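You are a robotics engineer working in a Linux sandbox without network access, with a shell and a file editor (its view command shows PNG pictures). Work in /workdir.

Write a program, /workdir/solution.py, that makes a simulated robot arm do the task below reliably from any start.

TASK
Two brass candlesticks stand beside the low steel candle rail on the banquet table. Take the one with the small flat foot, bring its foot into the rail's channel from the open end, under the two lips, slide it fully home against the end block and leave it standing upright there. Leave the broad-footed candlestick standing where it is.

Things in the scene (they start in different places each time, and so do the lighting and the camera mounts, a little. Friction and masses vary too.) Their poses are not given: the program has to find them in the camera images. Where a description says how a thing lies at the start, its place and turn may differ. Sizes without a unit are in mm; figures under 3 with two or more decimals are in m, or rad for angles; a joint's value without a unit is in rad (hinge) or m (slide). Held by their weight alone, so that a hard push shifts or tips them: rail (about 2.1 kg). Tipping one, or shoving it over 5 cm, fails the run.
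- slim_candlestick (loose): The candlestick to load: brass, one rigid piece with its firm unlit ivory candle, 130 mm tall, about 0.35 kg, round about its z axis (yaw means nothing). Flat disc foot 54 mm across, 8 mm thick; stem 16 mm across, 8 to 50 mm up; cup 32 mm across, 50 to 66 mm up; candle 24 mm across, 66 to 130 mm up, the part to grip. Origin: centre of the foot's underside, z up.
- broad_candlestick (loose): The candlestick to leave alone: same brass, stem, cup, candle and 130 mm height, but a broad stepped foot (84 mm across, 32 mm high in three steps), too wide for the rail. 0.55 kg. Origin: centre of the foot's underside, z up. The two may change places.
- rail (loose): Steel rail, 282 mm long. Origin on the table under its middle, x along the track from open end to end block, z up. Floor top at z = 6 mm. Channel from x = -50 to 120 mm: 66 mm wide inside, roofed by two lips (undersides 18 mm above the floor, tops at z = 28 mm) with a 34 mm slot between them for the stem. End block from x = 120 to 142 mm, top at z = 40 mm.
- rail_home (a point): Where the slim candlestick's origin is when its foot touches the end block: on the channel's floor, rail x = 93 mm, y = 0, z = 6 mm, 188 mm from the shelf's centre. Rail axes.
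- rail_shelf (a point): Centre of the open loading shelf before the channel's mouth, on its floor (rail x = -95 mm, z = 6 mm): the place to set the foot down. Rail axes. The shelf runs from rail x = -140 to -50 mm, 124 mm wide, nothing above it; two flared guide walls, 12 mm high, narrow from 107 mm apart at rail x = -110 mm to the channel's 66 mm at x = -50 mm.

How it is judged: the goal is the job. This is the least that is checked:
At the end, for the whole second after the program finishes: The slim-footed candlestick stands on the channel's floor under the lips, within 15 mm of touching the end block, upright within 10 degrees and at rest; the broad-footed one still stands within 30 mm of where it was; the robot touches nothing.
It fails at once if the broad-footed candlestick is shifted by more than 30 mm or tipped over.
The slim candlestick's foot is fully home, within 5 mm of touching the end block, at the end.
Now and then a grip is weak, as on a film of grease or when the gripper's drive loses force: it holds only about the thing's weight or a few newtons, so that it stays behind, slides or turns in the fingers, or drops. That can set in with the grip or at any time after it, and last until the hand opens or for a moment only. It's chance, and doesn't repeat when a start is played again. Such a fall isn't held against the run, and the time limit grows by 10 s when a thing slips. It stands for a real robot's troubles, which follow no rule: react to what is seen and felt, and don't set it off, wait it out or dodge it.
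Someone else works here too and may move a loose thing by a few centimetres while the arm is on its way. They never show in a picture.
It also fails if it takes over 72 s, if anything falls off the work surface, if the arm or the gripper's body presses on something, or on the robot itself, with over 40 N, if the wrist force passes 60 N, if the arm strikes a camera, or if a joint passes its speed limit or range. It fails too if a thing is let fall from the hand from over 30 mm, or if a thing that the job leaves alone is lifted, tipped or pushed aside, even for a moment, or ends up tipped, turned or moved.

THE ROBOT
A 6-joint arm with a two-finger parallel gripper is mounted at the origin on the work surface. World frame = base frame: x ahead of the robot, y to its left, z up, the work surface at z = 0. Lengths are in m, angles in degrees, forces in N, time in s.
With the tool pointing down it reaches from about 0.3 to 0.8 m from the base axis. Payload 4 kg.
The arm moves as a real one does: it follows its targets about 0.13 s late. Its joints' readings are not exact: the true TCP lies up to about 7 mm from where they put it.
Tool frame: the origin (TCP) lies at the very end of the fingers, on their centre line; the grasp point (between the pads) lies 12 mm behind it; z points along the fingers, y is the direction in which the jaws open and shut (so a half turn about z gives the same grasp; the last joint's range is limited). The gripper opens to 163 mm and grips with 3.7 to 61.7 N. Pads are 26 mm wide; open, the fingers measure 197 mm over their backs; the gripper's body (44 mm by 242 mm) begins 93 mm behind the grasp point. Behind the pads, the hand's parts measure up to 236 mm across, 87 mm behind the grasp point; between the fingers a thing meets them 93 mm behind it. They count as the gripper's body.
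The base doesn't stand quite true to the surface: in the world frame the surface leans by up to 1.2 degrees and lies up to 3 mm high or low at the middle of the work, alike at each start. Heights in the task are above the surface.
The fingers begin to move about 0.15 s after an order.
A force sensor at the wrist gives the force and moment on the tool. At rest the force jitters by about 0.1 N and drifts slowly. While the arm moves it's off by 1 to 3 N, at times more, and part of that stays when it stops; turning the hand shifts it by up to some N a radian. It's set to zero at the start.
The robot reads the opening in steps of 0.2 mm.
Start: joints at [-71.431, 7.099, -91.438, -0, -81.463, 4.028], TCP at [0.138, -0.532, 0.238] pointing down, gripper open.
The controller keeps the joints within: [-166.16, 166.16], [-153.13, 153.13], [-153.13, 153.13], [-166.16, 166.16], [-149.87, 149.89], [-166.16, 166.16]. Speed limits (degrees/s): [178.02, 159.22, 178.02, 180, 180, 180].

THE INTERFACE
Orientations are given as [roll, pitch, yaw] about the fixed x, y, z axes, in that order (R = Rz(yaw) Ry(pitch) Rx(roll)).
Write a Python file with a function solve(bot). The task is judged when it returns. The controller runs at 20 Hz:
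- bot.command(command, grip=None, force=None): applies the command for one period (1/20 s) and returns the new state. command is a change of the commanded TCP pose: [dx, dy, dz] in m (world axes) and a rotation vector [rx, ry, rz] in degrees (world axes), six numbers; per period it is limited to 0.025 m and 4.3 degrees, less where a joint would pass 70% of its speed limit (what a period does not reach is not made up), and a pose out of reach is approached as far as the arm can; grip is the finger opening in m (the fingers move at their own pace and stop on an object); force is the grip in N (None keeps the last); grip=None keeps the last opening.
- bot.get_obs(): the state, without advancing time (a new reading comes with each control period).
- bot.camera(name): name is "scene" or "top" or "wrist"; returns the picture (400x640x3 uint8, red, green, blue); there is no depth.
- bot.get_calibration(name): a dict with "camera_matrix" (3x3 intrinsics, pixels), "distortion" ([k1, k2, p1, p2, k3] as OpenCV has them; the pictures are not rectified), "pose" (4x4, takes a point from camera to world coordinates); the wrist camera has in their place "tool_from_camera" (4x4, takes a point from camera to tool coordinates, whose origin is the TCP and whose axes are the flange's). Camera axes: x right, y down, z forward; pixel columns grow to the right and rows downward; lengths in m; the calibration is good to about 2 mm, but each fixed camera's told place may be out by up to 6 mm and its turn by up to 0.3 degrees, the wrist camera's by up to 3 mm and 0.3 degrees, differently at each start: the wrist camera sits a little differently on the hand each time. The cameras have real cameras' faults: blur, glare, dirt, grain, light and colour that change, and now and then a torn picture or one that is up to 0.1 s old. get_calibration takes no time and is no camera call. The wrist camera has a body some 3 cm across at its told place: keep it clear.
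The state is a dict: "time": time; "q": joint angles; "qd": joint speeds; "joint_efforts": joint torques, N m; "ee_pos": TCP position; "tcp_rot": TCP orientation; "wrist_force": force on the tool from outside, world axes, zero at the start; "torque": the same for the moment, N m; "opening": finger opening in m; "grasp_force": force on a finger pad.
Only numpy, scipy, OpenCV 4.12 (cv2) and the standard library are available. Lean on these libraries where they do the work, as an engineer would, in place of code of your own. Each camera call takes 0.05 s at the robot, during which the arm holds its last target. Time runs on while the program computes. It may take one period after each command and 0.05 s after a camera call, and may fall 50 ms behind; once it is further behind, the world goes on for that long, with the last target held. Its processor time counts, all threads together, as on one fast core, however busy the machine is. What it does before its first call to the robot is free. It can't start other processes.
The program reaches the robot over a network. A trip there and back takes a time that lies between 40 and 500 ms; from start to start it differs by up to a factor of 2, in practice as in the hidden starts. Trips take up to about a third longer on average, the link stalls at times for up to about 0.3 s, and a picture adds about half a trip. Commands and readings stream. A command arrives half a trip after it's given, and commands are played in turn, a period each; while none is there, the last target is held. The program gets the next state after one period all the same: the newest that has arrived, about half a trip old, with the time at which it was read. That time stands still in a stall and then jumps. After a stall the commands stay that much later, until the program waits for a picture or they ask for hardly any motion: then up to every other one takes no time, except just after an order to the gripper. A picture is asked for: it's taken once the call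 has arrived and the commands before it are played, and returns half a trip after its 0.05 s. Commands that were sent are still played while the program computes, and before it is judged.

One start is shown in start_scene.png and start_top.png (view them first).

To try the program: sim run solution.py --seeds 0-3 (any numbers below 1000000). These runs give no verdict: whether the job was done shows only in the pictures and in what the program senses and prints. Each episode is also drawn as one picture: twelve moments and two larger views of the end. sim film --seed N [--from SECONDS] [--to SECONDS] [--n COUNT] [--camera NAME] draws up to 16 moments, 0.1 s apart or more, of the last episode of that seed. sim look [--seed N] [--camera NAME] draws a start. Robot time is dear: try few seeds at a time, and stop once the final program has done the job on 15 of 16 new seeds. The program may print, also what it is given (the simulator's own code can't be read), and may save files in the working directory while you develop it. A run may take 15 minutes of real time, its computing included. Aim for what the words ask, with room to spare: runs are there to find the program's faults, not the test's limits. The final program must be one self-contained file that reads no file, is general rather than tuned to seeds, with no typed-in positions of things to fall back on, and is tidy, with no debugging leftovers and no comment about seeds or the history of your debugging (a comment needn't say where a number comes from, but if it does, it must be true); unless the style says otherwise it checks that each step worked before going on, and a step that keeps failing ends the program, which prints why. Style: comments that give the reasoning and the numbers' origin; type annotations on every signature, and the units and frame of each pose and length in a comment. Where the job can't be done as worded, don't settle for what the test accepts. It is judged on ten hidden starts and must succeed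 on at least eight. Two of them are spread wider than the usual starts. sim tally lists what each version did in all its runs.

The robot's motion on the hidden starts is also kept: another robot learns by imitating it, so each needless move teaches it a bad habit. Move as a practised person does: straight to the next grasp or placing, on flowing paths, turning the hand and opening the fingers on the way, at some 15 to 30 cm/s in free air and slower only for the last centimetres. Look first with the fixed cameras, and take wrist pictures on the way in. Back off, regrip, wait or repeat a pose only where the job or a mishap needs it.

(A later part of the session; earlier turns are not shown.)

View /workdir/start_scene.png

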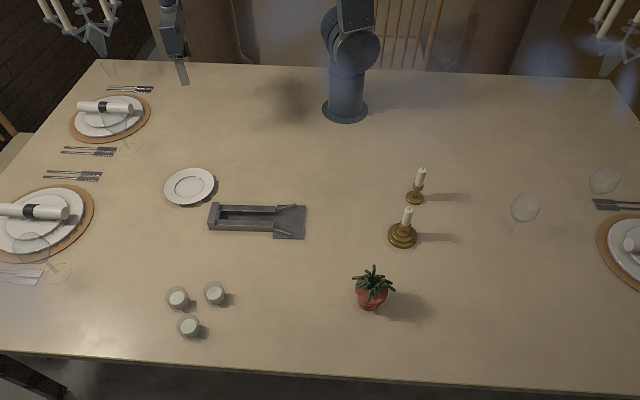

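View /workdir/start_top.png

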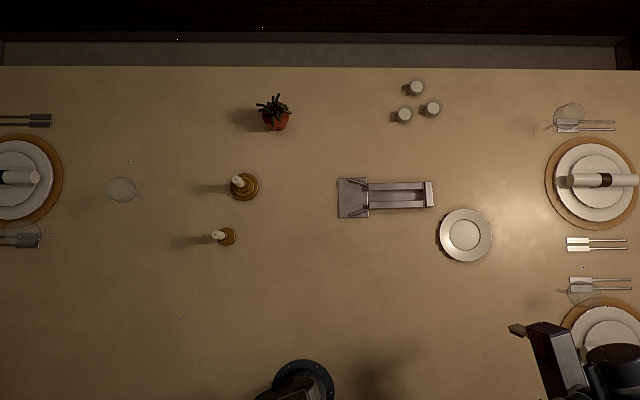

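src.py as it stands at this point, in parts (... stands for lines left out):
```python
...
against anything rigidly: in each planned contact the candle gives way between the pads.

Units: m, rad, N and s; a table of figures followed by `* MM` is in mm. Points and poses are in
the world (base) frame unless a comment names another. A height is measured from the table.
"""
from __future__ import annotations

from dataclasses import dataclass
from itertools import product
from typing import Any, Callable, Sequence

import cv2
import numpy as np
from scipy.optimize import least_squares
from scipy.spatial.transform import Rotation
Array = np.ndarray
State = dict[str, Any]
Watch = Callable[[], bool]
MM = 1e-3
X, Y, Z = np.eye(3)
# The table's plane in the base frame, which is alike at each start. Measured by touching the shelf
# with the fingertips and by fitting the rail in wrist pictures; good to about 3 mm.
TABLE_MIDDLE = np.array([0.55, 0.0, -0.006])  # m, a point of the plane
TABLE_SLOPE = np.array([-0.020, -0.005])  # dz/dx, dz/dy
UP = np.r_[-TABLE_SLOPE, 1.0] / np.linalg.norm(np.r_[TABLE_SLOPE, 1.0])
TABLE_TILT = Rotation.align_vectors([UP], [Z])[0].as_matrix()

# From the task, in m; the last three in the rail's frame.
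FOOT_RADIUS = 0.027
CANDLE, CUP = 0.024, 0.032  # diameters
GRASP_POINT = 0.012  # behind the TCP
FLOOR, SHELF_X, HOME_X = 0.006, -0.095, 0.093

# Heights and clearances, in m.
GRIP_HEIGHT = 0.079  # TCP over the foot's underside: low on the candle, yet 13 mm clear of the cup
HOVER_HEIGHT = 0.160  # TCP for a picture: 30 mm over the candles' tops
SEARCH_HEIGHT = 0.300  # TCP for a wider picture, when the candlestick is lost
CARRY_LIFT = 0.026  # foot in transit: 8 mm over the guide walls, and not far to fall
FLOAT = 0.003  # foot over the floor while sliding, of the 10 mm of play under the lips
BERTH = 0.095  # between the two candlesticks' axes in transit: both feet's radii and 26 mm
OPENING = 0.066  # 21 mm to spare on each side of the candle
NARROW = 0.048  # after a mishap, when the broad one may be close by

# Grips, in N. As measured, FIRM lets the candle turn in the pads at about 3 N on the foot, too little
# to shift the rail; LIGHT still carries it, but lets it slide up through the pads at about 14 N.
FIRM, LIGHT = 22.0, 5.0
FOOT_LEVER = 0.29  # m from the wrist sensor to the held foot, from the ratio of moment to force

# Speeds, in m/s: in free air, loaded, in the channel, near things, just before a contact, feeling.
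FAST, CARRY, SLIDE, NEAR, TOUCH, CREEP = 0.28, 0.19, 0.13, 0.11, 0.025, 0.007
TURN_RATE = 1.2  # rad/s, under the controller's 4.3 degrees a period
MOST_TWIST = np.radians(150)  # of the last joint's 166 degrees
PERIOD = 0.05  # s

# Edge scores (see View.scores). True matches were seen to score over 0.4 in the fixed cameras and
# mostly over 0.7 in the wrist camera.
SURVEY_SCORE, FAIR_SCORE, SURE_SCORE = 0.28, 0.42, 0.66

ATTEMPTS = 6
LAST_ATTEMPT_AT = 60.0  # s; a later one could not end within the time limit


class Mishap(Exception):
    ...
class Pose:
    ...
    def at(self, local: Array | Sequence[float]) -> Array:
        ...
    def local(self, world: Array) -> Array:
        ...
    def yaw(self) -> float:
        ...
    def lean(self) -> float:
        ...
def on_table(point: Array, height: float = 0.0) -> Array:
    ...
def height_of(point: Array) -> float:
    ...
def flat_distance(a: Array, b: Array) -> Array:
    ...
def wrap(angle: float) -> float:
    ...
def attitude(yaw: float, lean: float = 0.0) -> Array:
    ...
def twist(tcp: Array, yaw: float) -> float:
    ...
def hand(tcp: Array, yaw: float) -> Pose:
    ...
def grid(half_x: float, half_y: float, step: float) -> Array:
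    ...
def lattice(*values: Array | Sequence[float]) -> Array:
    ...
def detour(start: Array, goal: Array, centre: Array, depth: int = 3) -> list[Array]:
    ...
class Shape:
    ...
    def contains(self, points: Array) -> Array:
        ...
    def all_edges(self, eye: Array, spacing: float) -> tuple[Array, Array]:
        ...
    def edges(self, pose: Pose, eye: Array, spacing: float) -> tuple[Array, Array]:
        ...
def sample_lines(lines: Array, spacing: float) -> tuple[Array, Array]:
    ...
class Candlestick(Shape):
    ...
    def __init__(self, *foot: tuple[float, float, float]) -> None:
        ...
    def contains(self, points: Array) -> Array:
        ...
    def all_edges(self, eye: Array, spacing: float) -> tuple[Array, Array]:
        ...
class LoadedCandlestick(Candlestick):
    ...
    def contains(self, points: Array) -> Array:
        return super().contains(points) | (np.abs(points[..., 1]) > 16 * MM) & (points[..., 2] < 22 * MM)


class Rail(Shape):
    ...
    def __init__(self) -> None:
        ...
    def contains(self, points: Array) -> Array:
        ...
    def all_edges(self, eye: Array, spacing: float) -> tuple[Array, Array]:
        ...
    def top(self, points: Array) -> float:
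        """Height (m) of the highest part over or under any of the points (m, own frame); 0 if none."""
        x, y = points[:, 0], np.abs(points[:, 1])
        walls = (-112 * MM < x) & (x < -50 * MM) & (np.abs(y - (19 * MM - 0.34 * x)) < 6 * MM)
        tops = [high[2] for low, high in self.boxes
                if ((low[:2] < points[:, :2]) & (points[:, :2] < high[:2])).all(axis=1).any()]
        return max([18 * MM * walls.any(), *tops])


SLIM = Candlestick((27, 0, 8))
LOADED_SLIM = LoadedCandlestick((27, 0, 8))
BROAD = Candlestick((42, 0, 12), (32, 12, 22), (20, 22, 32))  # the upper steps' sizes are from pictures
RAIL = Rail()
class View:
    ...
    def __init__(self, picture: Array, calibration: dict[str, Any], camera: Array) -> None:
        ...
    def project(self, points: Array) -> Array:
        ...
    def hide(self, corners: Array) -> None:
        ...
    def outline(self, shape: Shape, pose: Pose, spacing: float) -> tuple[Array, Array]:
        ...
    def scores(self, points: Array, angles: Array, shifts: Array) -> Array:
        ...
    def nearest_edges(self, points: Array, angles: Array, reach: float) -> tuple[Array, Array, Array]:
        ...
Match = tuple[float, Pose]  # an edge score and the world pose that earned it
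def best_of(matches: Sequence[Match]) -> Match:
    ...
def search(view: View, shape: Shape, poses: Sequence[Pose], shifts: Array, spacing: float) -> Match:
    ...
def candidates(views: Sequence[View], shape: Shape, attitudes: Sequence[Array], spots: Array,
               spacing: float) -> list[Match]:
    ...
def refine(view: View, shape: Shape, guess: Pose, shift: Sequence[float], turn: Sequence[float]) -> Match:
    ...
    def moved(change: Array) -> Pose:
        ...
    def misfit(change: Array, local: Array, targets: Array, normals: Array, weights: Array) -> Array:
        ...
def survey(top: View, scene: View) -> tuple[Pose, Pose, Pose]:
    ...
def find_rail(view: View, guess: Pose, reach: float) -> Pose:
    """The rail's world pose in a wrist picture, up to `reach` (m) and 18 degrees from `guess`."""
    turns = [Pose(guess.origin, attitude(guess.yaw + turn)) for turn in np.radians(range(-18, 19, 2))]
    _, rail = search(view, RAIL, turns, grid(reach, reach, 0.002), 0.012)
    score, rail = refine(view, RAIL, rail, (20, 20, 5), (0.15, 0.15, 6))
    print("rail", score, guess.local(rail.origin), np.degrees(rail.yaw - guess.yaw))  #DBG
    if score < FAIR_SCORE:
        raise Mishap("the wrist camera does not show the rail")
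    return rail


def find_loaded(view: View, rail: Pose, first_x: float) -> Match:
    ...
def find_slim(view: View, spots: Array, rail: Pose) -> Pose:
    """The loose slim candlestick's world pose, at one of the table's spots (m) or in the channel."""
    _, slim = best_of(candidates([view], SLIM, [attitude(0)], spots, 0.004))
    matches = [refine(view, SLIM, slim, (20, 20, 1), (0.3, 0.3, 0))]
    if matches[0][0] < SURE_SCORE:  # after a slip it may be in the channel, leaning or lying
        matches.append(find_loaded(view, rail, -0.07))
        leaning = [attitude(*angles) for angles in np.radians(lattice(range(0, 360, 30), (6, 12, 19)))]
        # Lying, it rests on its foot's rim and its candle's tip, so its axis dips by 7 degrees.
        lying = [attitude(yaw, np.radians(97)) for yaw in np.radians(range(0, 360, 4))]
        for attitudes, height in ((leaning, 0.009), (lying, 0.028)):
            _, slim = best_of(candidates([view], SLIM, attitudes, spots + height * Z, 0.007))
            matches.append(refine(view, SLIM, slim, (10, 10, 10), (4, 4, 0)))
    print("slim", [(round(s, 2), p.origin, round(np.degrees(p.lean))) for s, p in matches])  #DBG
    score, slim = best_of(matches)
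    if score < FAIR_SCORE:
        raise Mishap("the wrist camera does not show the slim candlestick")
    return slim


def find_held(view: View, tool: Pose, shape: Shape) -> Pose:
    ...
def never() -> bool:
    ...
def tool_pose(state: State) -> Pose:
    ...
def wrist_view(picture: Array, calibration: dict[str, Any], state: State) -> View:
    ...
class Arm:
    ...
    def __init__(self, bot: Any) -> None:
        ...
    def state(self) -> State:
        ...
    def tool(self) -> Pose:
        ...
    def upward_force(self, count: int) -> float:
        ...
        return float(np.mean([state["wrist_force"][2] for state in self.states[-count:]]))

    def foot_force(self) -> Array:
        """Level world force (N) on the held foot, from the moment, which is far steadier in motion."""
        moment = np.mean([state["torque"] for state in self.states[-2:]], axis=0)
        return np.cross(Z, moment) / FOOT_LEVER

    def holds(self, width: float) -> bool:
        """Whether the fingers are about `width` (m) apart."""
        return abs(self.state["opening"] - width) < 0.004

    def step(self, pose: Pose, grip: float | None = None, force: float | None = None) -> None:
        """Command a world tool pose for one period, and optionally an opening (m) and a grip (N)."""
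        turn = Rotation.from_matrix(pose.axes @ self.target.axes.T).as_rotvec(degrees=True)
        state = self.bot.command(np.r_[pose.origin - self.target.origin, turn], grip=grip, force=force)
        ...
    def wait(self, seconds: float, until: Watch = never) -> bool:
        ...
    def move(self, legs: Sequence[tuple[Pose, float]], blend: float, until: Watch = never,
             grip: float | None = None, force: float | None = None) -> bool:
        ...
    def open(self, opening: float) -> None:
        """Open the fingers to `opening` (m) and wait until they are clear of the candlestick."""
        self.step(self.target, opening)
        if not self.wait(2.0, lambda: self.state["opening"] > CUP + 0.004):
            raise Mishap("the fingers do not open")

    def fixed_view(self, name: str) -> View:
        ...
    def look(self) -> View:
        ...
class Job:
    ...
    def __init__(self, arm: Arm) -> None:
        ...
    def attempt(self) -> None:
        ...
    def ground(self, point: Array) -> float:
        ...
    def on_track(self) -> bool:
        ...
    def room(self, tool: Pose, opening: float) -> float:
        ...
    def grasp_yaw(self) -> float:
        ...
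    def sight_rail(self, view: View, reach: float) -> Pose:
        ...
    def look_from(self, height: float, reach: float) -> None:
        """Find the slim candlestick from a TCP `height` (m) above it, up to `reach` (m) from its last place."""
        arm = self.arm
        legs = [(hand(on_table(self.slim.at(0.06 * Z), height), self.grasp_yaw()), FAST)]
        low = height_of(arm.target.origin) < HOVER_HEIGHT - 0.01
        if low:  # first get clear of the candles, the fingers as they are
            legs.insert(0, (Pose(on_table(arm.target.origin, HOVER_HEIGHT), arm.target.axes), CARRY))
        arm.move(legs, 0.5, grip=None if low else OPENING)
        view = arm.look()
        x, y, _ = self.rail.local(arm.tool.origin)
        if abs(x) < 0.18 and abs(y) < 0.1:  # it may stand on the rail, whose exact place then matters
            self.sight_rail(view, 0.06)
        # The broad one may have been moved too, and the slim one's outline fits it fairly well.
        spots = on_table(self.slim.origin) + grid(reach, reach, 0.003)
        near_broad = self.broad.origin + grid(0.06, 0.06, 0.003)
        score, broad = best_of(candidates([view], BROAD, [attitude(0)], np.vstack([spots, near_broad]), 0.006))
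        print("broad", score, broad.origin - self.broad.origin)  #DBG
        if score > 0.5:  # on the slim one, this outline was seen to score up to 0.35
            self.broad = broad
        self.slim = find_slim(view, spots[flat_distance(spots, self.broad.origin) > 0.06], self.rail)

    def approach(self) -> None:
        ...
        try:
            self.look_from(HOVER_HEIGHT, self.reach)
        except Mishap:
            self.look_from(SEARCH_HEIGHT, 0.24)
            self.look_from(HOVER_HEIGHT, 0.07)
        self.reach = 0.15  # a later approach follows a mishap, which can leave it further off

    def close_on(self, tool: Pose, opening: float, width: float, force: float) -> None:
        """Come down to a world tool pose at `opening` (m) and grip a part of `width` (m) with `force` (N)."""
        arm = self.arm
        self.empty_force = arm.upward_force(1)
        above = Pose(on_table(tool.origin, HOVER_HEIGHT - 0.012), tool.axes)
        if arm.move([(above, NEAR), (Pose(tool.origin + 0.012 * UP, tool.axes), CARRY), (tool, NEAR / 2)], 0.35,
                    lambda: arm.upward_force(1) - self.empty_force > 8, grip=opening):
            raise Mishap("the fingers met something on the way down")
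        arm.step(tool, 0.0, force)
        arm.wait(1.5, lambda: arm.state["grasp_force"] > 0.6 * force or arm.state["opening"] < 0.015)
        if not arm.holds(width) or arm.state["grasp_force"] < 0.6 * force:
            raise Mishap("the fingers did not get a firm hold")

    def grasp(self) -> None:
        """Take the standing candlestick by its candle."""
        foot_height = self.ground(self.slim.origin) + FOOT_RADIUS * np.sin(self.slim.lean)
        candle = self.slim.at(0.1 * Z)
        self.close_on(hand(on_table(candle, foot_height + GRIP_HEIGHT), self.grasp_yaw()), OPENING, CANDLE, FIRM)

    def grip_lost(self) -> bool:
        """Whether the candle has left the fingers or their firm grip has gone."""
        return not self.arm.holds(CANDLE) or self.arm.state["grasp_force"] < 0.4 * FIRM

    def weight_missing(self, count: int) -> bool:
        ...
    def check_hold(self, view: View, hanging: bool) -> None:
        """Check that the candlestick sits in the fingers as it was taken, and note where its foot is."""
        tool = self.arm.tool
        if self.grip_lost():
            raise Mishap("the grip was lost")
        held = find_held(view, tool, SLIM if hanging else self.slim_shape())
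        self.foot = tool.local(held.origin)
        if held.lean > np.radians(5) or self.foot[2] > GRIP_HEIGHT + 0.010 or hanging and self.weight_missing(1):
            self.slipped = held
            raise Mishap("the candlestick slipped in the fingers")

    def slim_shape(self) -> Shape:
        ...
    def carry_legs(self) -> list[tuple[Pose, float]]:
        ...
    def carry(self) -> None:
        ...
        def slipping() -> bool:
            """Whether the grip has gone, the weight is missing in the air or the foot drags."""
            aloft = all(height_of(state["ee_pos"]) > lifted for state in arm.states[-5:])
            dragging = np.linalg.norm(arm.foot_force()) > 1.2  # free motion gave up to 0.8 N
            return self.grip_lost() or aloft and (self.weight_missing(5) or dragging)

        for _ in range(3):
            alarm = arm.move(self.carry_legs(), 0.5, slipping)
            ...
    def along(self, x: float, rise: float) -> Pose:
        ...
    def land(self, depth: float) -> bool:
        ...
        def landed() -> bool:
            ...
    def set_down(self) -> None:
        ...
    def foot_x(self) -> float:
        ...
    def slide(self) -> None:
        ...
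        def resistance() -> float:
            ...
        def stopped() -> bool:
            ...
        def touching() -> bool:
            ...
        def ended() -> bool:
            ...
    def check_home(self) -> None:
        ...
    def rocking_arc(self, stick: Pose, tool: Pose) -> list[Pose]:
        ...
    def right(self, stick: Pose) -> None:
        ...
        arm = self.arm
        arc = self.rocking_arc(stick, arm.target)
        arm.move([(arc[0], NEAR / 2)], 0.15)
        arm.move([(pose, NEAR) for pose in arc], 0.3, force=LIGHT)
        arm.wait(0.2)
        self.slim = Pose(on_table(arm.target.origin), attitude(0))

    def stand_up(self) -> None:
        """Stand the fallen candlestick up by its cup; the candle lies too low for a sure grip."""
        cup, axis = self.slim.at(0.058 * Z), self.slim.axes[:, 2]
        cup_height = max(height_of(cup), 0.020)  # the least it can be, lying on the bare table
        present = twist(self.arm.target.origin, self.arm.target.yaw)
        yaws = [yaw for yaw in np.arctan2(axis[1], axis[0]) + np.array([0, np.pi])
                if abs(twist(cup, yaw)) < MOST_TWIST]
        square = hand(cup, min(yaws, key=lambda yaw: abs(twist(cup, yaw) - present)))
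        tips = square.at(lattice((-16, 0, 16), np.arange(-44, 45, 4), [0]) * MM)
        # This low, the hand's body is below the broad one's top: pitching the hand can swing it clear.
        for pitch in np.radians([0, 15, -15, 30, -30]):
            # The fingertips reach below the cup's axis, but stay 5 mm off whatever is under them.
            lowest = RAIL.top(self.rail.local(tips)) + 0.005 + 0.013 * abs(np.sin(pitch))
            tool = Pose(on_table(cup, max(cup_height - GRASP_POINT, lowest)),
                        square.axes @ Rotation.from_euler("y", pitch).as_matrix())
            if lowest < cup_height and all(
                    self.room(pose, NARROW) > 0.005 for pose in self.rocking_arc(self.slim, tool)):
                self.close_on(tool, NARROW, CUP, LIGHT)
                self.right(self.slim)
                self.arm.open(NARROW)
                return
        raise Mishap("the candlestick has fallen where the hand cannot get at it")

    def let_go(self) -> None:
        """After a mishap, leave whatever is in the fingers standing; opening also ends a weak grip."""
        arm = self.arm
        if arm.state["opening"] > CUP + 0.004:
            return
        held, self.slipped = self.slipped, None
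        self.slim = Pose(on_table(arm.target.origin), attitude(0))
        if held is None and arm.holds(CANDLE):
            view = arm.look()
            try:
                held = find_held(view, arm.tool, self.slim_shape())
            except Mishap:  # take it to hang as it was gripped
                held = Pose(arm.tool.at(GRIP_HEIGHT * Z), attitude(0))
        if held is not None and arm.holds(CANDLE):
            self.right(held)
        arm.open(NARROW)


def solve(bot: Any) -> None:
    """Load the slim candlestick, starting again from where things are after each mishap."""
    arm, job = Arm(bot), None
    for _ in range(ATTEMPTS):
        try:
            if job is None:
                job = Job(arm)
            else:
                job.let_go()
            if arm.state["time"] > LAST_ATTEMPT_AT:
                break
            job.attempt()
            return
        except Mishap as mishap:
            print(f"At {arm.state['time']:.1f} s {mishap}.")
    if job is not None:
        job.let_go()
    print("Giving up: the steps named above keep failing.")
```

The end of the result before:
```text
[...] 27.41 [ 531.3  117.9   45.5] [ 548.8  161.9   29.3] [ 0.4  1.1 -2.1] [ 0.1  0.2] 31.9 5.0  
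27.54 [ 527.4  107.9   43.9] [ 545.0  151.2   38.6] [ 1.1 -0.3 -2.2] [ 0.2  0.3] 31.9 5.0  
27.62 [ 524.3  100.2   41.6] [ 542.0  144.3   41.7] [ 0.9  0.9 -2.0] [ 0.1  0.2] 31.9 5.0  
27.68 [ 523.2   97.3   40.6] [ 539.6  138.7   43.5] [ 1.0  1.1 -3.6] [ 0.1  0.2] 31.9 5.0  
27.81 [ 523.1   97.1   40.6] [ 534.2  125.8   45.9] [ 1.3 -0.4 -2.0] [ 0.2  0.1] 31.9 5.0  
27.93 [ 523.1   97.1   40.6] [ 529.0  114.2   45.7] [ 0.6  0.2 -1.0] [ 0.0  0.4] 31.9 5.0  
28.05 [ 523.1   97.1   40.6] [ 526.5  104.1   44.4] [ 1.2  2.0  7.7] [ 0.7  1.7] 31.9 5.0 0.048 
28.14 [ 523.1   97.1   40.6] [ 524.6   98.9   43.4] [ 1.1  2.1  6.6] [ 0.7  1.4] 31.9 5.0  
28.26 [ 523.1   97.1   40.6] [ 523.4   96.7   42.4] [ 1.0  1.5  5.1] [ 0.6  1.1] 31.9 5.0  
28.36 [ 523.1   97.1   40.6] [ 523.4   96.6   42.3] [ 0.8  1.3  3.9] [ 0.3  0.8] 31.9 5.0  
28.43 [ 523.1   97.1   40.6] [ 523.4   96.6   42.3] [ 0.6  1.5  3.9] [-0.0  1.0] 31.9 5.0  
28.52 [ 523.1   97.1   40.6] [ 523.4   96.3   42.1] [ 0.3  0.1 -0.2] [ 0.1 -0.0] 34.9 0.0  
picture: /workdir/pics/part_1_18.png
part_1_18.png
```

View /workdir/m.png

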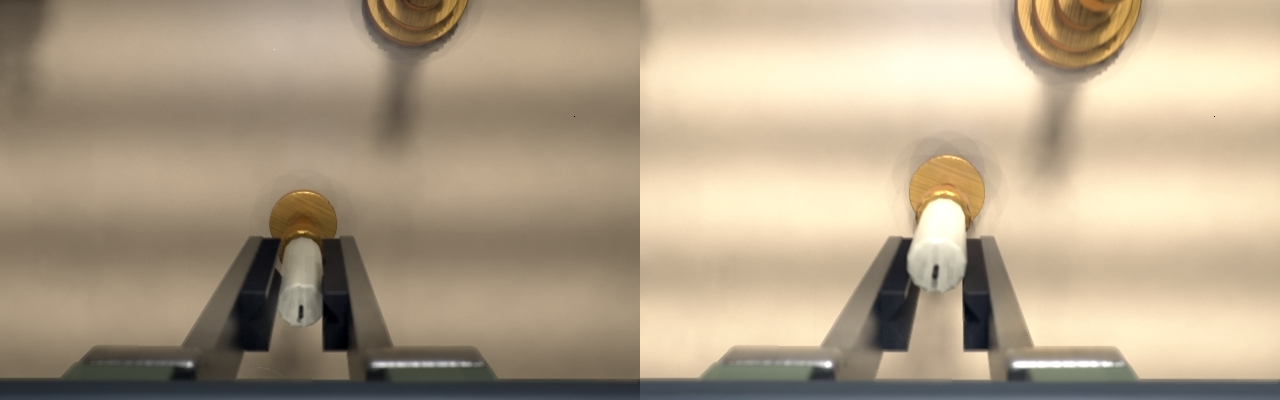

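```bash
cd /workdir; python3 - <<'E'
s=open('src.py').read()
def rep(a,b):
    global s
    assert s.count(a)==1,a
    s=s.replace(a,b)
a=s.index("    def stand_up"); b=s.index("    def let_go")
s=s[:a]+'''    def lying_grasp(self, distance: float, pitch: float) -> Pose | None:
        """World tool pose across the fallen candle, `distance` (m) from the foot, at `pitch` (rad).

        None if the hand has no room there or on its way up.
        """
        candle, axis = self.slim.at(distance * Z), self.slim.axes[:, 2]
        candle_height = max(height_of(candle), 0.014)  # the least it can be, lying on the bare table
        present = twist(self.arm.target.origin, self.arm.target.yaw)
        yaws = [yaw for yaw in np.arctan2(axis[1], axis[0]) + np.array([0, np.pi])
                if abs(twist(candle, yaw)) < MOST_TWIST]
        square = hand(candle, min(yaws, key=lambda yaw: abs(twist(candle, yaw) - present)))
        # The fingertips must reach below the candle's axis, yet stay 4 mm off whatever is under them.
        tips = square.at(lattice((-16, 0, 16), np.arange(-42, 43, 4), [0]) * MM)
        lowest = RAIL.top(self.rail.local(tips)) + 0.004 + 0.013 * abs(np.sin(pitch))
        tool = Pose(on_table(candle, max(candle_height - GRASP_POINT, lowest)),
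                    square.axes @ Rotation.from_euler("y", pitch).as_matrix())
        room = min(self.room(pose, NARROW) for pose in self.rocking_arc(self.slim, tool))
        return tool if lowest < candle_height - 0.004 and room > 0.005 else None

    def stand_up(self) -> None:
        """Stand the fallen candlestick on its foot.

        So low, the hand's body is below the broad one's top: shifting and pitching the grasp can clear it.
        """
        for pitch, distance in product(np.radians([0, 13, -13]), (0.098, 0.084, 0.114)):
            tool = self.lying_grasp(distance, pitch)
            if tool is not None:
                self.close_on(tool, NARROW, LIGHT)
                self.right(self.slim)
                self.arm.open(NARROW)
                return
        raise Mishap("the candlestick has fallen where the hand cannot get at it")

'''+s[b:]
rep("NARROW = 0.048","NARROW = 0.044")
rep("CANDLE, CUP = 0.024, 0.032  # diameters\n","CANDLE = 0.024  # diameter\n")
rep('''    def holds(self, width: float) -> bool:
        """Whether the fingers are about `width` (m) apart."""
        return abs(self.state["opening"] - width) < 0.004''','''    def holds_candle(self) -> bool:
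        """Whether the fingers are about the candle's width apart."""
        return abs(self.state["opening"] - CANDLE) < 0.004

    def is_open(self) -> bool:
        """Whether the fingers are well clear of the candle."""
        return self.state["opening"] > CANDLE + 0.008''')
rep('''def close_on(self, tool: Pose, opening: float, width: float, force: float) -> None:
        """Come down to a world tool pose at `opening` (m) and grip a part of `width` (m) with `force` (N)."""''','''def close_on(self, tool: Pose, opening: float, force: float) -> None:
        """Come down to a world tool pose at `opening` (m) and grip the candle with `force` (N)."""''')
s=s.replace("holds(CANDLE)","holds_candle()").replace("holds(width)","holds_candle()")
rep("OPENING, CANDLE, FIRM)","OPENING, FIRM)")
rep('''lambda: self.state["opening"] > CUP + 0.004):''','''self.is_open):''')
rep('''arm.state["opening"] > CUP + 0.004:''','''arm.is_open():''')
rep("clear of the candlestick.","clear of the candle.")
rep("grip=None if low else OPENING","grip=NARROW if low else OPENING")
rep("# first get clear of the candles, the fingers as they are","# first get clear of the candles")
open('src.py','w').write(s)
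E
mk(){ rm -f data/lock*; cat src.py harness.py > dev.py; sed "s/@PLAN@/$1/" inject.py >> dev.py; }
mk "[(12,.06,999,58)]"; sim run dev.py --seeds 18; mk "[(26,.06,999,-62),(30,.0243,999,0),(38,.0243,999,0)]"; sim run dev.py --seeds 20-22
```

```text
seed 18: ran (34.85 s, 1.97 s of it while the program computed)
  peaks (forces smoothed over 0.04 s; joint_speed as a share of its limit): {'wrist_N': 10.83, 'joint_speed': 0.39}; upsets: ['slim_candlestick was moved 35 mm at 4.8 s']
  printed:
    survey 0.7090872375058457 0.6035650291856351 0.5997832875575341
    PLAN (12, 0.06, 999, 58)
    broad 0.6364020590456376 [-0.003  -0.006   0.0001]
    slim [(0.77, array([ 0.5644,  0.2142, -0.0081]), 0)]
    INJECT 8.2
    At 11.6 s the candlestick left the fingers.
    broad 0.6733117452481898 [ 0.  0. -0.]
    slim [(0.29, array([ 0.5777,  0.189 , -0.0076]), 0), (0.0, array([ 0.6575, -0.0678, -0.0018]), 0), (0.3, array([ 0.5455,  0.2027, -0.0185]), 6), (0.68, array([0.5526, 0.1726, 0.0166]), 97)]
    broad 0.31398463154219064 [-0.1529 -0.1088  0.0036]
    slim [(0.72, array([ 0.5181,  0.0944, -0.0062]), 0)]
    held 0.7938747067423262 [-0.0005  0.0001  0.0798] 0.8796861922202389
    rail 0.8262156733760128 [ 0.0055 -0.0034  0.0027] 0.02924680226116017
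    floor -0.00027472864988144604 27.4583
    home 0.09230396050893985 0.611107378446075 30.2083
    rail 0.8196093529058258 [-0.0015  0.0009  0.0001] -0.06577819937121888
    end 0.7299563185612958 [ 0.0931 -0.0008  0.006 ]
    Done: the slim candlestick stands 0.0 mm from the end block.
    log 8907713156
seed 18 drawn, picture: /workdir/pics/film_45_18.png
1 run
seed 20: ran (40.57 s, 3.91 s of it while the program computed)
  peaks (forces smoothed over 0.04 s; joint_speed as a share of its limit): {'wrist_N': 10.97, 'joint_speed': 0.38}; upsets: ['slim_candlestick was moved 26 mm at 4.1 s']
  printed:
    survey 0.7082322886292363 0.6327557509786121 0.6069991448346306
    PLAN (38, 0.0243, 999, 0)
    broad 0.43359036959134617 [-0.003  -0.003   0.0001]
    slim [(0.69, array([ 0.5466,  0.0508, -0.0061]), 0)]
    held 0.8348903111049107 [0.0015 0.0008 0.08  ] 0.5450329995352635
    rail 0.8188098792941686 [ 0.0002 -0.0041  0.0018] 0.4630233218717048
    INJECT 9.5
    floor 0.0005000000000000011 10.2167
    home 0.09685455629124008 0.0620666220074713 13.775
    rail 0.8952313158885542 [-0.0009  0.0006  0.0014] -0.08930417848820275
    end 0.333351309972865 [ 0.0945 -0.0044  0.006 ]
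    At 16.3 s the candlestick is not seen standing against the end block.
    rail 0.8783353619169049 [-0.0004  0.001   0.0017] 0.0950125171357653
    broad 0.23845045117364413 [-0.1111 -0.5061  0.0048]
    slim [(0.34, array([ 0.5223, -0.2925, -0.004 ]), 0), (0.29, array([ 0.5024, -0.2939,  0.0024]), 0), (0.35, array([ 0.522 , -0.2938, -0.0003]), 6), (0.43, array([ 0.4985, -0.2045,  0.0266]), 92)]
    At 22.2 s the fingers did not get a firm hold.
    broad 0.22688081393988369 [-0.1715 -0.3026  0.0049]
    slim [(0.29, array([ 0.4654, -0.107 , -0.0038]), 0), (0.02, array([ 0.5077, -0.2881,  0.0023]), 0), (0.25, array([ 0.4607, -0.0854,  0.0065]), 20), (0.27, array([ 0.4799, -0.096 ,  0.0062]), 98)]
    broad 0.48037737678079045 [-0.1355 -0.3106  0.0043]
    slim [(0.76, array([ 0.502 , -0.1134, -0.0044]), 0)]
    rail 0.838595086635824 [ 0.0008 -0.0004  0.0032] -0.06777982134727274
    broad 0.4114576770413306 [-0.137  -0.3114  0.0043]
    slim [(0.77, array([ 0.5023, -0.1152, -0.0018]), 0)]
    held 0.8332991088177525 [0.0007 0.0009 0.0799] 0.5420664137332165
    floor 0.0007418588750235025 33.6667
    home 0.09233963610859756 0.633878287074437 36.2083
    rail 0.8602359558197806 [-0.0006 -0.0005  0.0014] 0.025790555515418662
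    end 0.7077176660523379 [0.0923 0.0006 0.006 ]
    Done: the slim candlestick stands 0.7 mm from the end block.
    log 8930967945
seed 21: ran (22.99 s, 1.01 s of it while the program computed)
  peaks (forces smoothed over 0.04 s; joint_speed as a share of its limit): {'wrist_N': 10.37, 'joint_speed': 0.32}
  printed:
    survey 0.7026503656951475 0.530467390725736 0.5171228041095429
    PLAN (30, 0.0243, 999, 0)
    broad 0.2862903941761364 [-0.202  -0.111   0.0046]
    slim [(0.8, array([ 0.4665,  0.1507, -0.0053]), 0)]
    INJECT 8.7583
    At 9.6 s the grip was lost.
    held 0.7606341552734375 [0.0038 0.0011 0.0951] 0.5406077645335946
    rail 0.778256352742513 [ 0.0108 -0.0056  0.0003] 0.6132649216173388
    broad 0.20802110742639612 [-0.1165 -0.2438  0.0036]
    slim [(0.8, array([ 0.559 ,  0.0367, -0.0042]), 1)]
    held 0.7987970039669403 [0.0021 0.0008 0.0816] 0.7978234753748629
    floor 0.0010943734921930244 15.7917
    home 0.0924255338231031 0.9480141254221763 18.4833
    rail 0.8423894859222044 [-0.0007  0.0008  0.0006] -0.01808688204130994
    end 0.7035474915435349 [0.0919 0.     0.006 ]
    Done: the slim candlestick stands 1.1 mm from the end block.
    log 8930966457
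seed 22: ran (35.71 s, 2.23 s of it while the program computed)
  peaks (forces smoothed over 0.04 s; joint_speed as a share of its limit): {'wrist_N': 12.46, 'joint_speed': 0.38}
  printed:
    survey 0.688766425764057 0.566964205836713 0.5979865683823709
    PLAN (26, 0.06, 999, -62)
    broad 0.7781836884249949 [ 0.005  -0.004  -0.0001]
    slim [(0.8, array([ 0.4777,  0.298 , -0.0066]), 1)]
    INJECT 8.85
    At 12.2 s the candlestick left the fingers.
    broad 0.7491909418350611 [-0.003   0.      0.0001]
    slim [(0.27, array([ 0.4635,  0.1719, -0.0051]), 0), (0.0, array([ 0.548 , -0.1268,  0.0007]), 0), (0.34, array([0.469 , 0.1827, 0.0004]), 18), (0.7, array([0.4944, 0.2107, 0.0195]), 96)]
    broad 0.7718717323622136 [ 0.0016 -0.0013 -0.    ]
    slim [(0.76, array([ 0.4915,  0.2464, -0.007 ]), 1)]
    held 0.8085379416112741 [0.0007 0.0012 0.0861] 1.6531369187356417
    rail 0.837636217440364 [ 0.0037  0.0009 -0.001 ] 1.6286578259907714
    floor 0.0004999999999999965 29.0083
    home 0.09289936124095911 0.8099707766634882 31.55
    rail 0.8532252261513158 [-0.0016  0.0004 -0.0019] -0.1316110703993522
    end 0.6703405237909573 [0.0928 0.0005 0.006 ]
    Done: the slim candlestick stands 0.2 mm from the end block.
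    log 8930988708
seed 20 drawn, picture: /workdir/pics/film_48_20.png
seed 21 drawn, picture: /workdir/pics/film_48_21.png
seed 22 drawn, picture: /workdir/pics/film_48_22.png
3 run
```

```bash
cd /workdir; python3 - <<'E'
s=open('src.py').read()
def rep(a,b):
    global s
    assert s.count(a)==1,a
    s=s.replace(a,b)
rep('''# Edge scores (see View.scores). True matches were seen to score over 0.4 in the fixed cameras and
# mostly over 0.7 in the wrist camera.
SURVEY_SCORE, FAIR_SCORE, SURE_SCORE = 0.28, 0.42, 0.66''','''# Edge scores (see View.scores). True matches were seen to score over 0.4 in the fixed cameras and
# mostly over 0.7 in the wrist camera, 0.5 behind a smudge. Wide searches gave stray ones up to 0.48.
SURVEY_SCORE, FAIR_SCORE, WIDE_SCORE, SURE_SCORE = 0.28, 0.44, 0.53, 0.66''')
rep("if score > 0.5:  # on the slim one, this outline was seen to score up to 0.35","if score > WIDE_SCORE:  # else it is out of sight, and taken to be where it was")
rep('''    if score < FAIR_SCORE:
        raise Mishap("the wrist camera does not show the slim''','''    if score < (FAIR_SCORE if slim.lean < np.radians(3) else WIDE_SCORE):
        raise Mishap("the wrist camera does not show the slim''')
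rep("# free motion gave up to 0.8 N","# free motion gave about 0.8 N at most")
rep('''    if job is not None:
        job.let_go()
    print("Giving up: the steps named above keep failing.")''','''    print("Giving up: the steps named above keep failing.")
    if job is not None:
        with suppress(Mishap):
            job.let_go()''')
rep("from dataclasses","from contextlib import suppress\nfrom dataclasses")
rep("# From the task, in m; the last three in the rail's frame.","# From the task, in m.")
rep("FLOOR, SHELF_X, HOME_X = 0.006, -0.095, 0.093","FLOOR, SHELF_X, HOME_X = 0.006, -0.095, 0.093  # rail frame: floor's z, shelf's and home's x")
rep('''        score, broad = best_of(candidates([view], BROAD, [attitude(0)], np.vstack([spots, near_broad]), 0.006))''','''        both = np.vstack([spots, self.broad.origin + grid(0.06, 0.06, 0.003)])
        score, broad = best_of(candidates([view], BROAD, [attitude(0)], both, 0.006))''')
rep("        near_broad = self.broad.origin + grid(0.06, 0.06, 0.003)\n","")
rep('''        if held.lean > np.radians(5) or self.foot[2] > GRIP_HEIGHT + 0.010 or hanging and self.weight_missing(1):''','''        shifted = held.lean > np.radians(5) or self.foot[2] > GRIP_HEIGHT + 0.010
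        if shifted or (hanging and self.weight_missing(1)):''')
rep("or aloft and (self.weight_missing(5) or dragging)","or (aloft and (self.weight_missing(5) or dragging))")
rep('''        return super().contains(points) | (np.abs(points[..., 1]) > 16 * MM) & (points[..., 2] < 22 * MM)''','''        lips = (np.abs(points[..., 1]) > 16 * MM) & (points[..., 2] < 22 * MM)
        return super().contains(points) | lips''')
rep('''        walls = (-112''','''        # A guide wall's centre line runs from y = 56 mm at x = -110 mm to y = 36 mm at the mouth.
        walls = (-112''')
open('src.py','w').write(s)
open('solution.py','w').write(''.join(l for l in s.splitlines(True) if '#DBG' not in l))
E
awk 'length>110{print FILENAME": "FNR" "length}' solution.py; wc -l solution.py; sed -n '/^class Job/,$p' solution.py
```

```text
solution.py: 249 112
solution.py: 650 113
solution.py: 662 111
solution.py: 668 112
solution.py: 701 112
solution.py: 843 112
952 solution.py
class Job:
    """The steps of the task. Each checks its own result and raises a Mishap if it went wrong."""

    def __init__(self, arm: Arm) -> None:
        self.arm = arm
        self.slim, self.broad, self.rail = survey(arm.fixed_view("top"), arm.fixed_view("scene"))
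        self.foot = np.zeros(3)  # the held foot's centre in the tool frame (m), as the wrist camera sees it
        self.empty_force = 0.0  # upward force reading (N) with nothing in the hand
        self.slipped: Pose | None = None  # how it hangs in the fingers, if a picture has just shown a slip
        self.reach = 0.07  # how far (m) the slim candlestick may be from where it was last seen

    def attempt(self) -> None:
        """Do the job from wherever the slim candlestick is."""
        self.approach()
        if self.slim.lean > np.radians(45):
            self.stand_up()
            self.approach()
            if self.slim.lean > np.radians(45):
                raise Mishap("the candlestick fell over again")
        on_track = self.on_track()
        self.grasp()
        if on_track:
            self.check_hold(self.arm.look(), hanging=False)
        else:
            self.carry()
            self.set_down()
        self.slide()
        self.check_home()

    def ground(self, point: Array) -> float:
        """Height (m) of what a foot would stand on at a world point (m): the rail's floor or the table."""
        return min(RAIL.top(self.rail.local(point)[None]), FLOOR)

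    def on_track(self) -> bool:
        """Whether the slim candlestick stands flat between the guide walls or in the channel."""
        x, y, _ = self.rail.local(self.slim.origin)
        return -0.125 < x < HOME_X + 0.01 and abs(y) < 0.025 and self.slim.lean < np.radians(4)

    def room(self, tool: Pose, opening: float) -> float:
        """Gap (m) between the broad candlestick and the hand at a world pose and `opening` (m)."""
        back = opening / 2 / MM + 17
        boxes = np.array([[(-13, -back, -100), (13, back, 0)], [(-22, -121, -200), (22, 121, -99)],
                          [(55, -10, -195), (92, 27, -155)]]) * MM  # tool frame: fingers, body, camera
        # The candlestick counts as a string of balls, each as wide as the drum it lies in.
        balls = np.array([(radius, z) for radius, low, high in BROAD.drums for z in np.arange(low, high, 0.005)])
        centres = tool.local(self.broad.at(np.outer(balls[:, 1], Z)))
        return float(min((np.linalg.norm(centres - centres.clip(low, high), axis=1) - balls[:, 0]).min()
                         for low, high in boxes))

    def grasp_yaw(self) -> float:
        """The rail's yaw (rad), so that the camera looks up the track, unless the broad one is too near."""
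        tcp = on_table(self.slim.origin, GRIP_HEIGHT)
        yaws = self.rail.yaw + np.radians([0, 15, -15, 30, -30, 45, -45])
        return max(yaws, key=lambda yaw: min(self.room(hand(tcp, yaw), OPENING), 0.02))

    def sight_rail(self, view: View, reach: float) -> Pose:
        """Find the rail within `reach` (m) of its last place; returns its world pose as the picture has it."""
        rail = find_rail(view, self.rail, reach)
        self.rail = Pose(on_table(rail.origin), attitude(rail.yaw))  # the table's plane is known better
        return rail

    def look_from(self, height: float, reach: float) -> None:
        """Find the slim candlestick from a TCP `height` (m) above it, up to `reach` (m) from its last place."""
        arm = self.arm
        legs = [(hand(on_table(self.slim.at(0.06 * Z), height), self.grasp_yaw()), FAST)]
        low = height_of(arm.target.origin) < HOVER_HEIGHT - 0.01
        if low:  # first get clear of the candles
            legs.insert(0, (Pose(on_table(arm.target.origin, HOVER_HEIGHT), arm.target.axes), CARRY))
        arm.move(legs, 0.5, grip=NARROW if low else OPENING)
        view = arm.look()
        x, y, _ = self.rail.local(arm.tool.origin)
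        if abs(x) < 0.18 and abs(y) < 0.1:  # it may stand on the rail, whose exact place then matters
            self.sight_rail(view, 0.06)
        # The broad one may have been moved too, and the slim one's outline fits it fairly well.
        spots = on_table(self.slim.origin) + grid(reach, reach, 0.003)
        both = np.vstack([spots, self.broad.origin + grid(0.06, 0.06, 0.003)])
        score, broad = best_of(candidates([view], BROAD, [attitude(0)], both, 0.006))
        if score > WIDE_SCORE:  # else it is out of sight, and taken to be where it was
            self.broad = broad
        self.slim = find_slim(view, spots[flat_distance(spots, self.broad.origin) > 0.06], self.rail)

    def approach(self) -> None:
        """Go over the slim candlestick and see exactly where it is."""
        try:
            self.look_from(HOVER_HEIGHT, self.reach)
        except Mishap:
            self.look_from(SEARCH_HEIGHT, 0.24)
            self.look_from(HOVER_HEIGHT, 0.07)
        self.reach = 0.15  # a later approach follows a mishap, which can leave it further off

    def close_on(self, tool: Pose, opening: float, force: float) -> None:
        """Come down to a world tool pose at `opening` (m) and grip the candle with `force` (N)."""
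        arm = self.arm
        self.empty_force = arm.upward_force(1)
        above = Pose(on_table(tool.origin, HOVER_HEIGHT - 0.012), tool.axes)
        if arm.move([(above, NEAR), (Pose(tool.origin + 0.012 * UP, tool.axes), CARRY), (tool, NEAR / 2)], 0.35,
                    lambda: arm.upward_force(1) - self.empty_force > 8, grip=opening):
            raise Mishap("the fingers met something on the way down")
        arm.step(tool, 0.0, force)
        arm.wait(1.5, lambda: arm.state["grasp_force"] > 0.6 * force or arm.state["opening"] < 0.015)
        if not arm.holds_candle() or arm.state["grasp_force"] < 0.6 * force:
            raise Mishap("the fingers did not get a firm hold")

    def grasp(self) -> None:
        """Take the standing candlestick by its candle."""
        foot_height = self.ground(self.slim.origin) + FOOT_RADIUS * np.sin(self.slim.lean)
        candle = self.slim.at(0.1 * Z)
        self.close_on(hand(on_table(candle, foot_height + GRIP_HEIGHT), self.grasp_yaw()), OPENING, FIRM)

    def grip_lost(self) -> bool:
        """Whether the candle has left the fingers or their firm grip has gone."""
        return not self.arm.holds_candle() or self.arm.state["grasp_force"] < 0.4 * FIRM

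    def weight_missing(self, count: int) -> bool:
        """Whether the last `count` readings lack the 3.4 N weight; in motion they showed 1.7 N at least."""
        return self.arm.upward_force(count) > self.empty_force - 1.1

    def check_hold(self, view: View, hanging: bool) -> None:
        """Check that the candlestick sits in the fingers as it was taken, and note where its foot is."""
        tool = self.arm.tool
        if self.grip_lost():
            raise Mishap("the grip was lost")
        held = find_held(view, tool, SLIM if hanging else self.slim_shape())
        self.foot = tool.local(held.origin)
        shifted = held.lean > np.radians(5) or self.foot[2] > GRIP_HEIGHT + 0.010
        if shifted or (hanging and self.weight_missing(1)):
            self.slipped = held
            raise Mishap("the candlestick slipped in the fingers")

    def slim_shape(self) -> Shape:
        """How the candlestick in the hand shows: whole, or with its foot under the lips."""
        x, y, _ = self.rail.local(self.arm.tool.origin)
        return LOADED_SLIM if -0.05 < x < HOME_X + 0.02 and abs(y) < 0.02 else SLIM

    def carry_legs(self) -> list[tuple[Pose, float]]:
        """The way up, around the broad candlestick and over the shelf, turning to the rail's yaw."""
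        start = self.arm.target
        # Stopping 20 mm short of the shelf's centre leaves room for a rail that has been moved.
        route = [start.origin, *detour(start.origin, self.rail.at((SHELF_X - 0.02) * X), self.broad.origin)]
        swept = np.vstack([np.linspace(a, b, 10) for a, b in zip(route, route[1:])])[:, None]
        swept = (swept + grid(FOOT_RADIUS, FOOT_RADIUS, 0.009)).reshape(-1, 3)
        lift = max(CARRY_LIFT, RAIL.top(self.rail.local(swept)) + 0.008)
        gone = np.cumsum([0, *(flat_distance(a, b) for a, b in zip(route, route[1:]))])
        yaws = start.yaw + wrap(self.rail.yaw - start.yaw) * gone / max(gone[-1], MM)
        return [(hand(on_table(point, GRIP_HEIGHT + lift), yaw), CARRY if index else 0.08)
                for index, (point, yaw) in enumerate(zip(route, yaws))]

    def carry(self) -> None:
        """Bring the candlestick over the shelf and measure its foot and the rail in one picture.

        In one picture, the errors of the camera's mount and of the arm's readings cancel.
        """
        arm = self.arm
        lifted = height_of(arm.target.origin) + 0.002

        def slipping() -> bool:
            """Whether the grip has gone, the weight is missing in the air or the foot drags."""
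            aloft = all(height_of(state["ee_pos"]) > lifted for state in arm.states[-5:])
            dragging = np.linalg.norm(arm.foot_force()) > 1.2  # free motion gave about 0.8 N at most
            return self.grip_lost() or (aloft and (self.weight_missing(5) or dragging))

        for _ in range(3):
            alarm = arm.move(self.carry_legs(), 0.5, slipping)
            if not arm.holds_candle():
                raise Mishap("the candlestick left the fingers")
            view = arm.look()
            self.check_hold(view, hanging=True)
            if not alarm:
                self.sight_rail(view, 0.06)
                return
            arm.wait(0.25)  # the hold is good after all: let the alarming readings pass
        raise Mishap("the candlestick keeps catching on something")

    def along(self, x: float, rise: float) -> Pose:
        """World tool pose with the held foot on the track at rail `x` (m), `rise` (m) over the floor."""
        foot = self.rail.at([x, 0, FLOOR + rise])
        axes = hand(foot, self.rail.yaw).axes
        return Pose(foot - axes @ np.r_[self.foot[:2], GRIP_HEIGHT], axes)

    def land(self, depth: float) -> bool:
        """Whether the floor takes the weight; if it does not, feel for it up to `depth` (m) lower."""
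        arm = self.arm

        def landed() -> bool:
            """Whether the weight is off the hand."""
            return self.weight_missing(2)

        lower = Pose(arm.target.origin - depth * UP, arm.target.axes)
        return arm.wait(0.5, landed) or arm.move([(lower, CREEP)], 0.1, landed) or arm.wait(0.5, landed)

    def set_down(self) -> None:
        """Set the foot on the shelf with a light grip; the touch gives the floor's true height."""
        arm = self.arm
        arm.move([(self.along(SHELF_X, 0.018), NEAR), (self.along(SHELF_X, 0.003), NEAR),
                  (self.along(SHELF_X, -0.0015), TOUCH)], 0.25, force=LIGHT)
        if not self.land(0.008):
            raise Mishap("the foot did not land on the shelf")

    def foot_x(self) -> float:
        """Rail x (m) of the held foot, going by the arm's readings."""
        return float(self.rail.local(self.arm.tool.at(self.foot))[0])

    def slide(self) -> None:
        """Slide the foot from where it stands to the end block, and let go.

        It floats just off the floor, since friction there would tilt it in the pads.
        """
        arm = self.arm
        start = self.foot_x()
        # The reading may be from before the arm stopped; pressing on the floor, it stops some 2 mm high.
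        floor = min((arm.tool.origin - self.along(start, 0).origin) @ UP,
                    (arm.target.origin - self.along(start, 0).origin) @ UP + 0.002)

        def resistance() -> float:
            """Force (N) against the foot along the track."""
            return float(-arm.foot_force() @ self.rail.axes[:, 0])

        def stopped() -> bool:
            """Whether the grip has gone or the foot has met something, once it is off the floor."""
            return self.foot_x() > start + 0.015 and (self.grip_lost() or resistance() > 1.8)

        def touching() -> bool:
            """Whether the foot presses on the end block; at rest the reading is within about 0.3 N."""
            return self.foot_x() > HOME_X - 0.005 and resistance() > 0.6

        def ended() -> bool:
            """Whether there is reason to push no further."""
            return touching() or stopped()

        rise = floor + FLOAT
        legs = [(self.along(start, rise), 0.04), (self.along(max(start, HOME_X - 0.008), rise), SLIDE),
                (self.along(HOME_X, rise), TOUCH)]
        if not (arm.move(legs, 0.3, stopped, force=FIRM) or arm.wait(0.5, ended)):
            arm.move([(self.along(HOME_X + 0.006, rise), CREEP)], 0.1, ended)
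        if self.grip_lost() or self.foot_x() < HOME_X - 0.008:
            raise Mishap("the candlestick slipped or stuck on its way along the track")
        # Let go only once it stands flat, or it rocks back from the block. The arm's play takes up 2 mm.
        arm.move([(Pose(arm.target.origin - (FLOAT + 0.0025) * UP, arm.target.axes), TOUCH)], 0.15, force=LIGHT)
        if not self.land(0.006):
            raise Mishap("the foot did not land on the channel's floor")
        # The hand was seen to stop 1.3 mm or more past the touch: take that lean out of the candle.
        arm.move([(Pose(arm.target.origin - 0.0013 * self.rail.axes[:, 0], arm.target.axes), TOUCH)], 0.1)
        arm.open(OPENING)

    def check_home(self) -> None:
        """Withdraw up and back, which brings the camera right over the end block's face, and look."""
        arm = self.arm
        self.slim = Pose(self.rail.at([HOME_X, 0, FLOOR]), self.rail.axes)
        arm.move([(Pose(on_table(self.rail.at(0.04 * X), HOVER_HEIGHT), arm.target.axes), CARRY)], 0.35)
        view = arm.look()
        rail = self.sight_rail(view, 0.012)
        score, slim = find_loaded(view, rail, 0.04)
        gap = HOME_X - rail.local(slim.origin)[0]
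        if score < FAIR_SCORE or gap > 0.0035:  # 5 mm are allowed, less the picture's error
            raise Mishap("the candlestick is not seen standing against the end block")
        print(f"Done: the slim candlestick stands {max(gap, 0) / MM:.1f} mm from the end block.")

    def rocking_arc(self, stick: Pose, tool: Pose) -> list[Pose]:
        """World tool poses that bring a held candlestick's rim down and rock it upright about that rim."""
        hinge = np.cross(stick.axes[:, 2], UP)
        hinge /= max(np.linalg.norm(hinge), 1e-9)
        rim = stick.origin + FOOT_RADIUS * np.cross(stick.axes[:, 2], hinge)
        drop = max(height_of(rim) - self.ground(rim) - 0.002, 0) * UP
        # It turns in the pads about the point of its axis nearest to the grasp point.
        spoke = stick.at(stick.local(tool.at(-GRASP_POINT * Z)) * Z) - rim
        return [Pose(tool.origin - drop + Rotation.from_rotvec(angle * hinge).apply(spoke) - spoke, tool.axes)
                for angle in np.linspace(0, stick.lean, 8)]

    def right(self, stick: Pose) -> None:
        """Stand the held candlestick (world pose) on its foot, letting it turn in a light grip."""
        arm = self.arm
        arc = self.rocking_arc(stick, arm.target)
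        arm.move([(arc[0], NEAR / 2)], 0.15)
        arm.move([(pose, NEAR) for pose in arc], 0.3, force=LIGHT)
        arm.wait(0.2)
        self.slim = Pose(on_table(arm.target.origin), attitude(0))

    def lying_grasp(self, distance: float, pitch: float) -> Pose | None:
        """World tool pose across the fallen candle, `distance` (m) from the foot, at `pitch` (rad).

        None if the hand has no room there or on its way up.
        """
        candle, axis = self.slim.at(distance * Z), self.slim.axes[:, 2]
        candle_height = max(height_of(candle), 0.014)  # the least it can be, lying on the bare table
        present = twist(self.arm.target.origin, self.arm.target.yaw)
        yaws = [yaw for yaw in np.arctan2(axis[1], axis[0]) + np.array([0, np.pi])
                if abs(twist(candle, yaw)) < MOST_TWIST]
        square = hand(candle, min(yaws, key=lambda yaw: abs(twist(candle, yaw) - present)))
        # The fingertips must reach below the candle's axis, yet stay 4 mm off whatever is under them.
        tips = square.at(lattice((-16, 0, 16), np.arange(-42, 43, 4), [0]) * MM)
        lowest = RAIL.top(self.rail.local(tips)) + 0.004 + 0.013 * abs(np.sin(pitch))
        tool = Pose(on_table(candle, max(candle_height - GRASP_POINT, lowest)),
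                    square.axes @ Rotation.from_euler("y", pitch).as_matrix())
        room = min(self.room(pose, NARROW) for pose in self.rocking_arc(self.slim, tool))
        return tool if lowest < candle_height - 0.004 and room > 0.005 else None

    def stand_up(self) -> None:
        """Stand the fallen candlestick on its foot.

        So low, the hand's body is below the broad one's top: shifting and pitching the grasp can clear it.
        """
        for pitch, distance in product(np.radians([0, 13, -13]), (0.098, 0.084, 0.114)):
            tool = self.lying_grasp(distance, pitch)
            if tool is not None:
                self.close_on(tool, NARROW, LIGHT)
                self.right(self.slim)
                self.arm.open(NARROW)
                return
        raise Mishap("the candlestick has fallen where the hand cannot get at it")

    def let_go(self) -> None:
        """After a mishap, leave whatever is in the fingers standing; opening also ends a weak grip."""
        arm = self.arm
        if arm.is_open():
            return
        held, self.slipped = self.slipped, None
        self.slim = Pose(on_table(arm.target.origin), attitude(0))
        if held is None and arm.holds_candle():
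            view = arm.look()
            try:
                held = find_held(view, arm.tool, self.slim_shape())
            except Mishap:  # take it to hang as it was gripped
                held = Pose(arm.tool.at(GRIP_HEIGHT * Z), attitude(0))
        if held is not None and arm.holds_candle():
            self.right(held)
        arm.open(NARROW)


def solve(bot: Any) -> None:
    """Load the slim candlestick, starting again from where things are after each mishap."""
    arm, job = Arm(bot), None
    for _ in range(ATTEMPTS):
        try:
            if job is None:
                job = Job(arm)
            else:
                job.let_go()
            if arm.state["time"] > LAST_ATTEMPT_AT:
                break
            job.attempt()
            return
        except Mishap as mishap:
            print(f"At {arm.state['time']:.1f} s {mishap}.")
    print("Giving up: the steps named above keep failing.")
    if job is not None:
        with suppress(Mishap):
            job.let_go()
```

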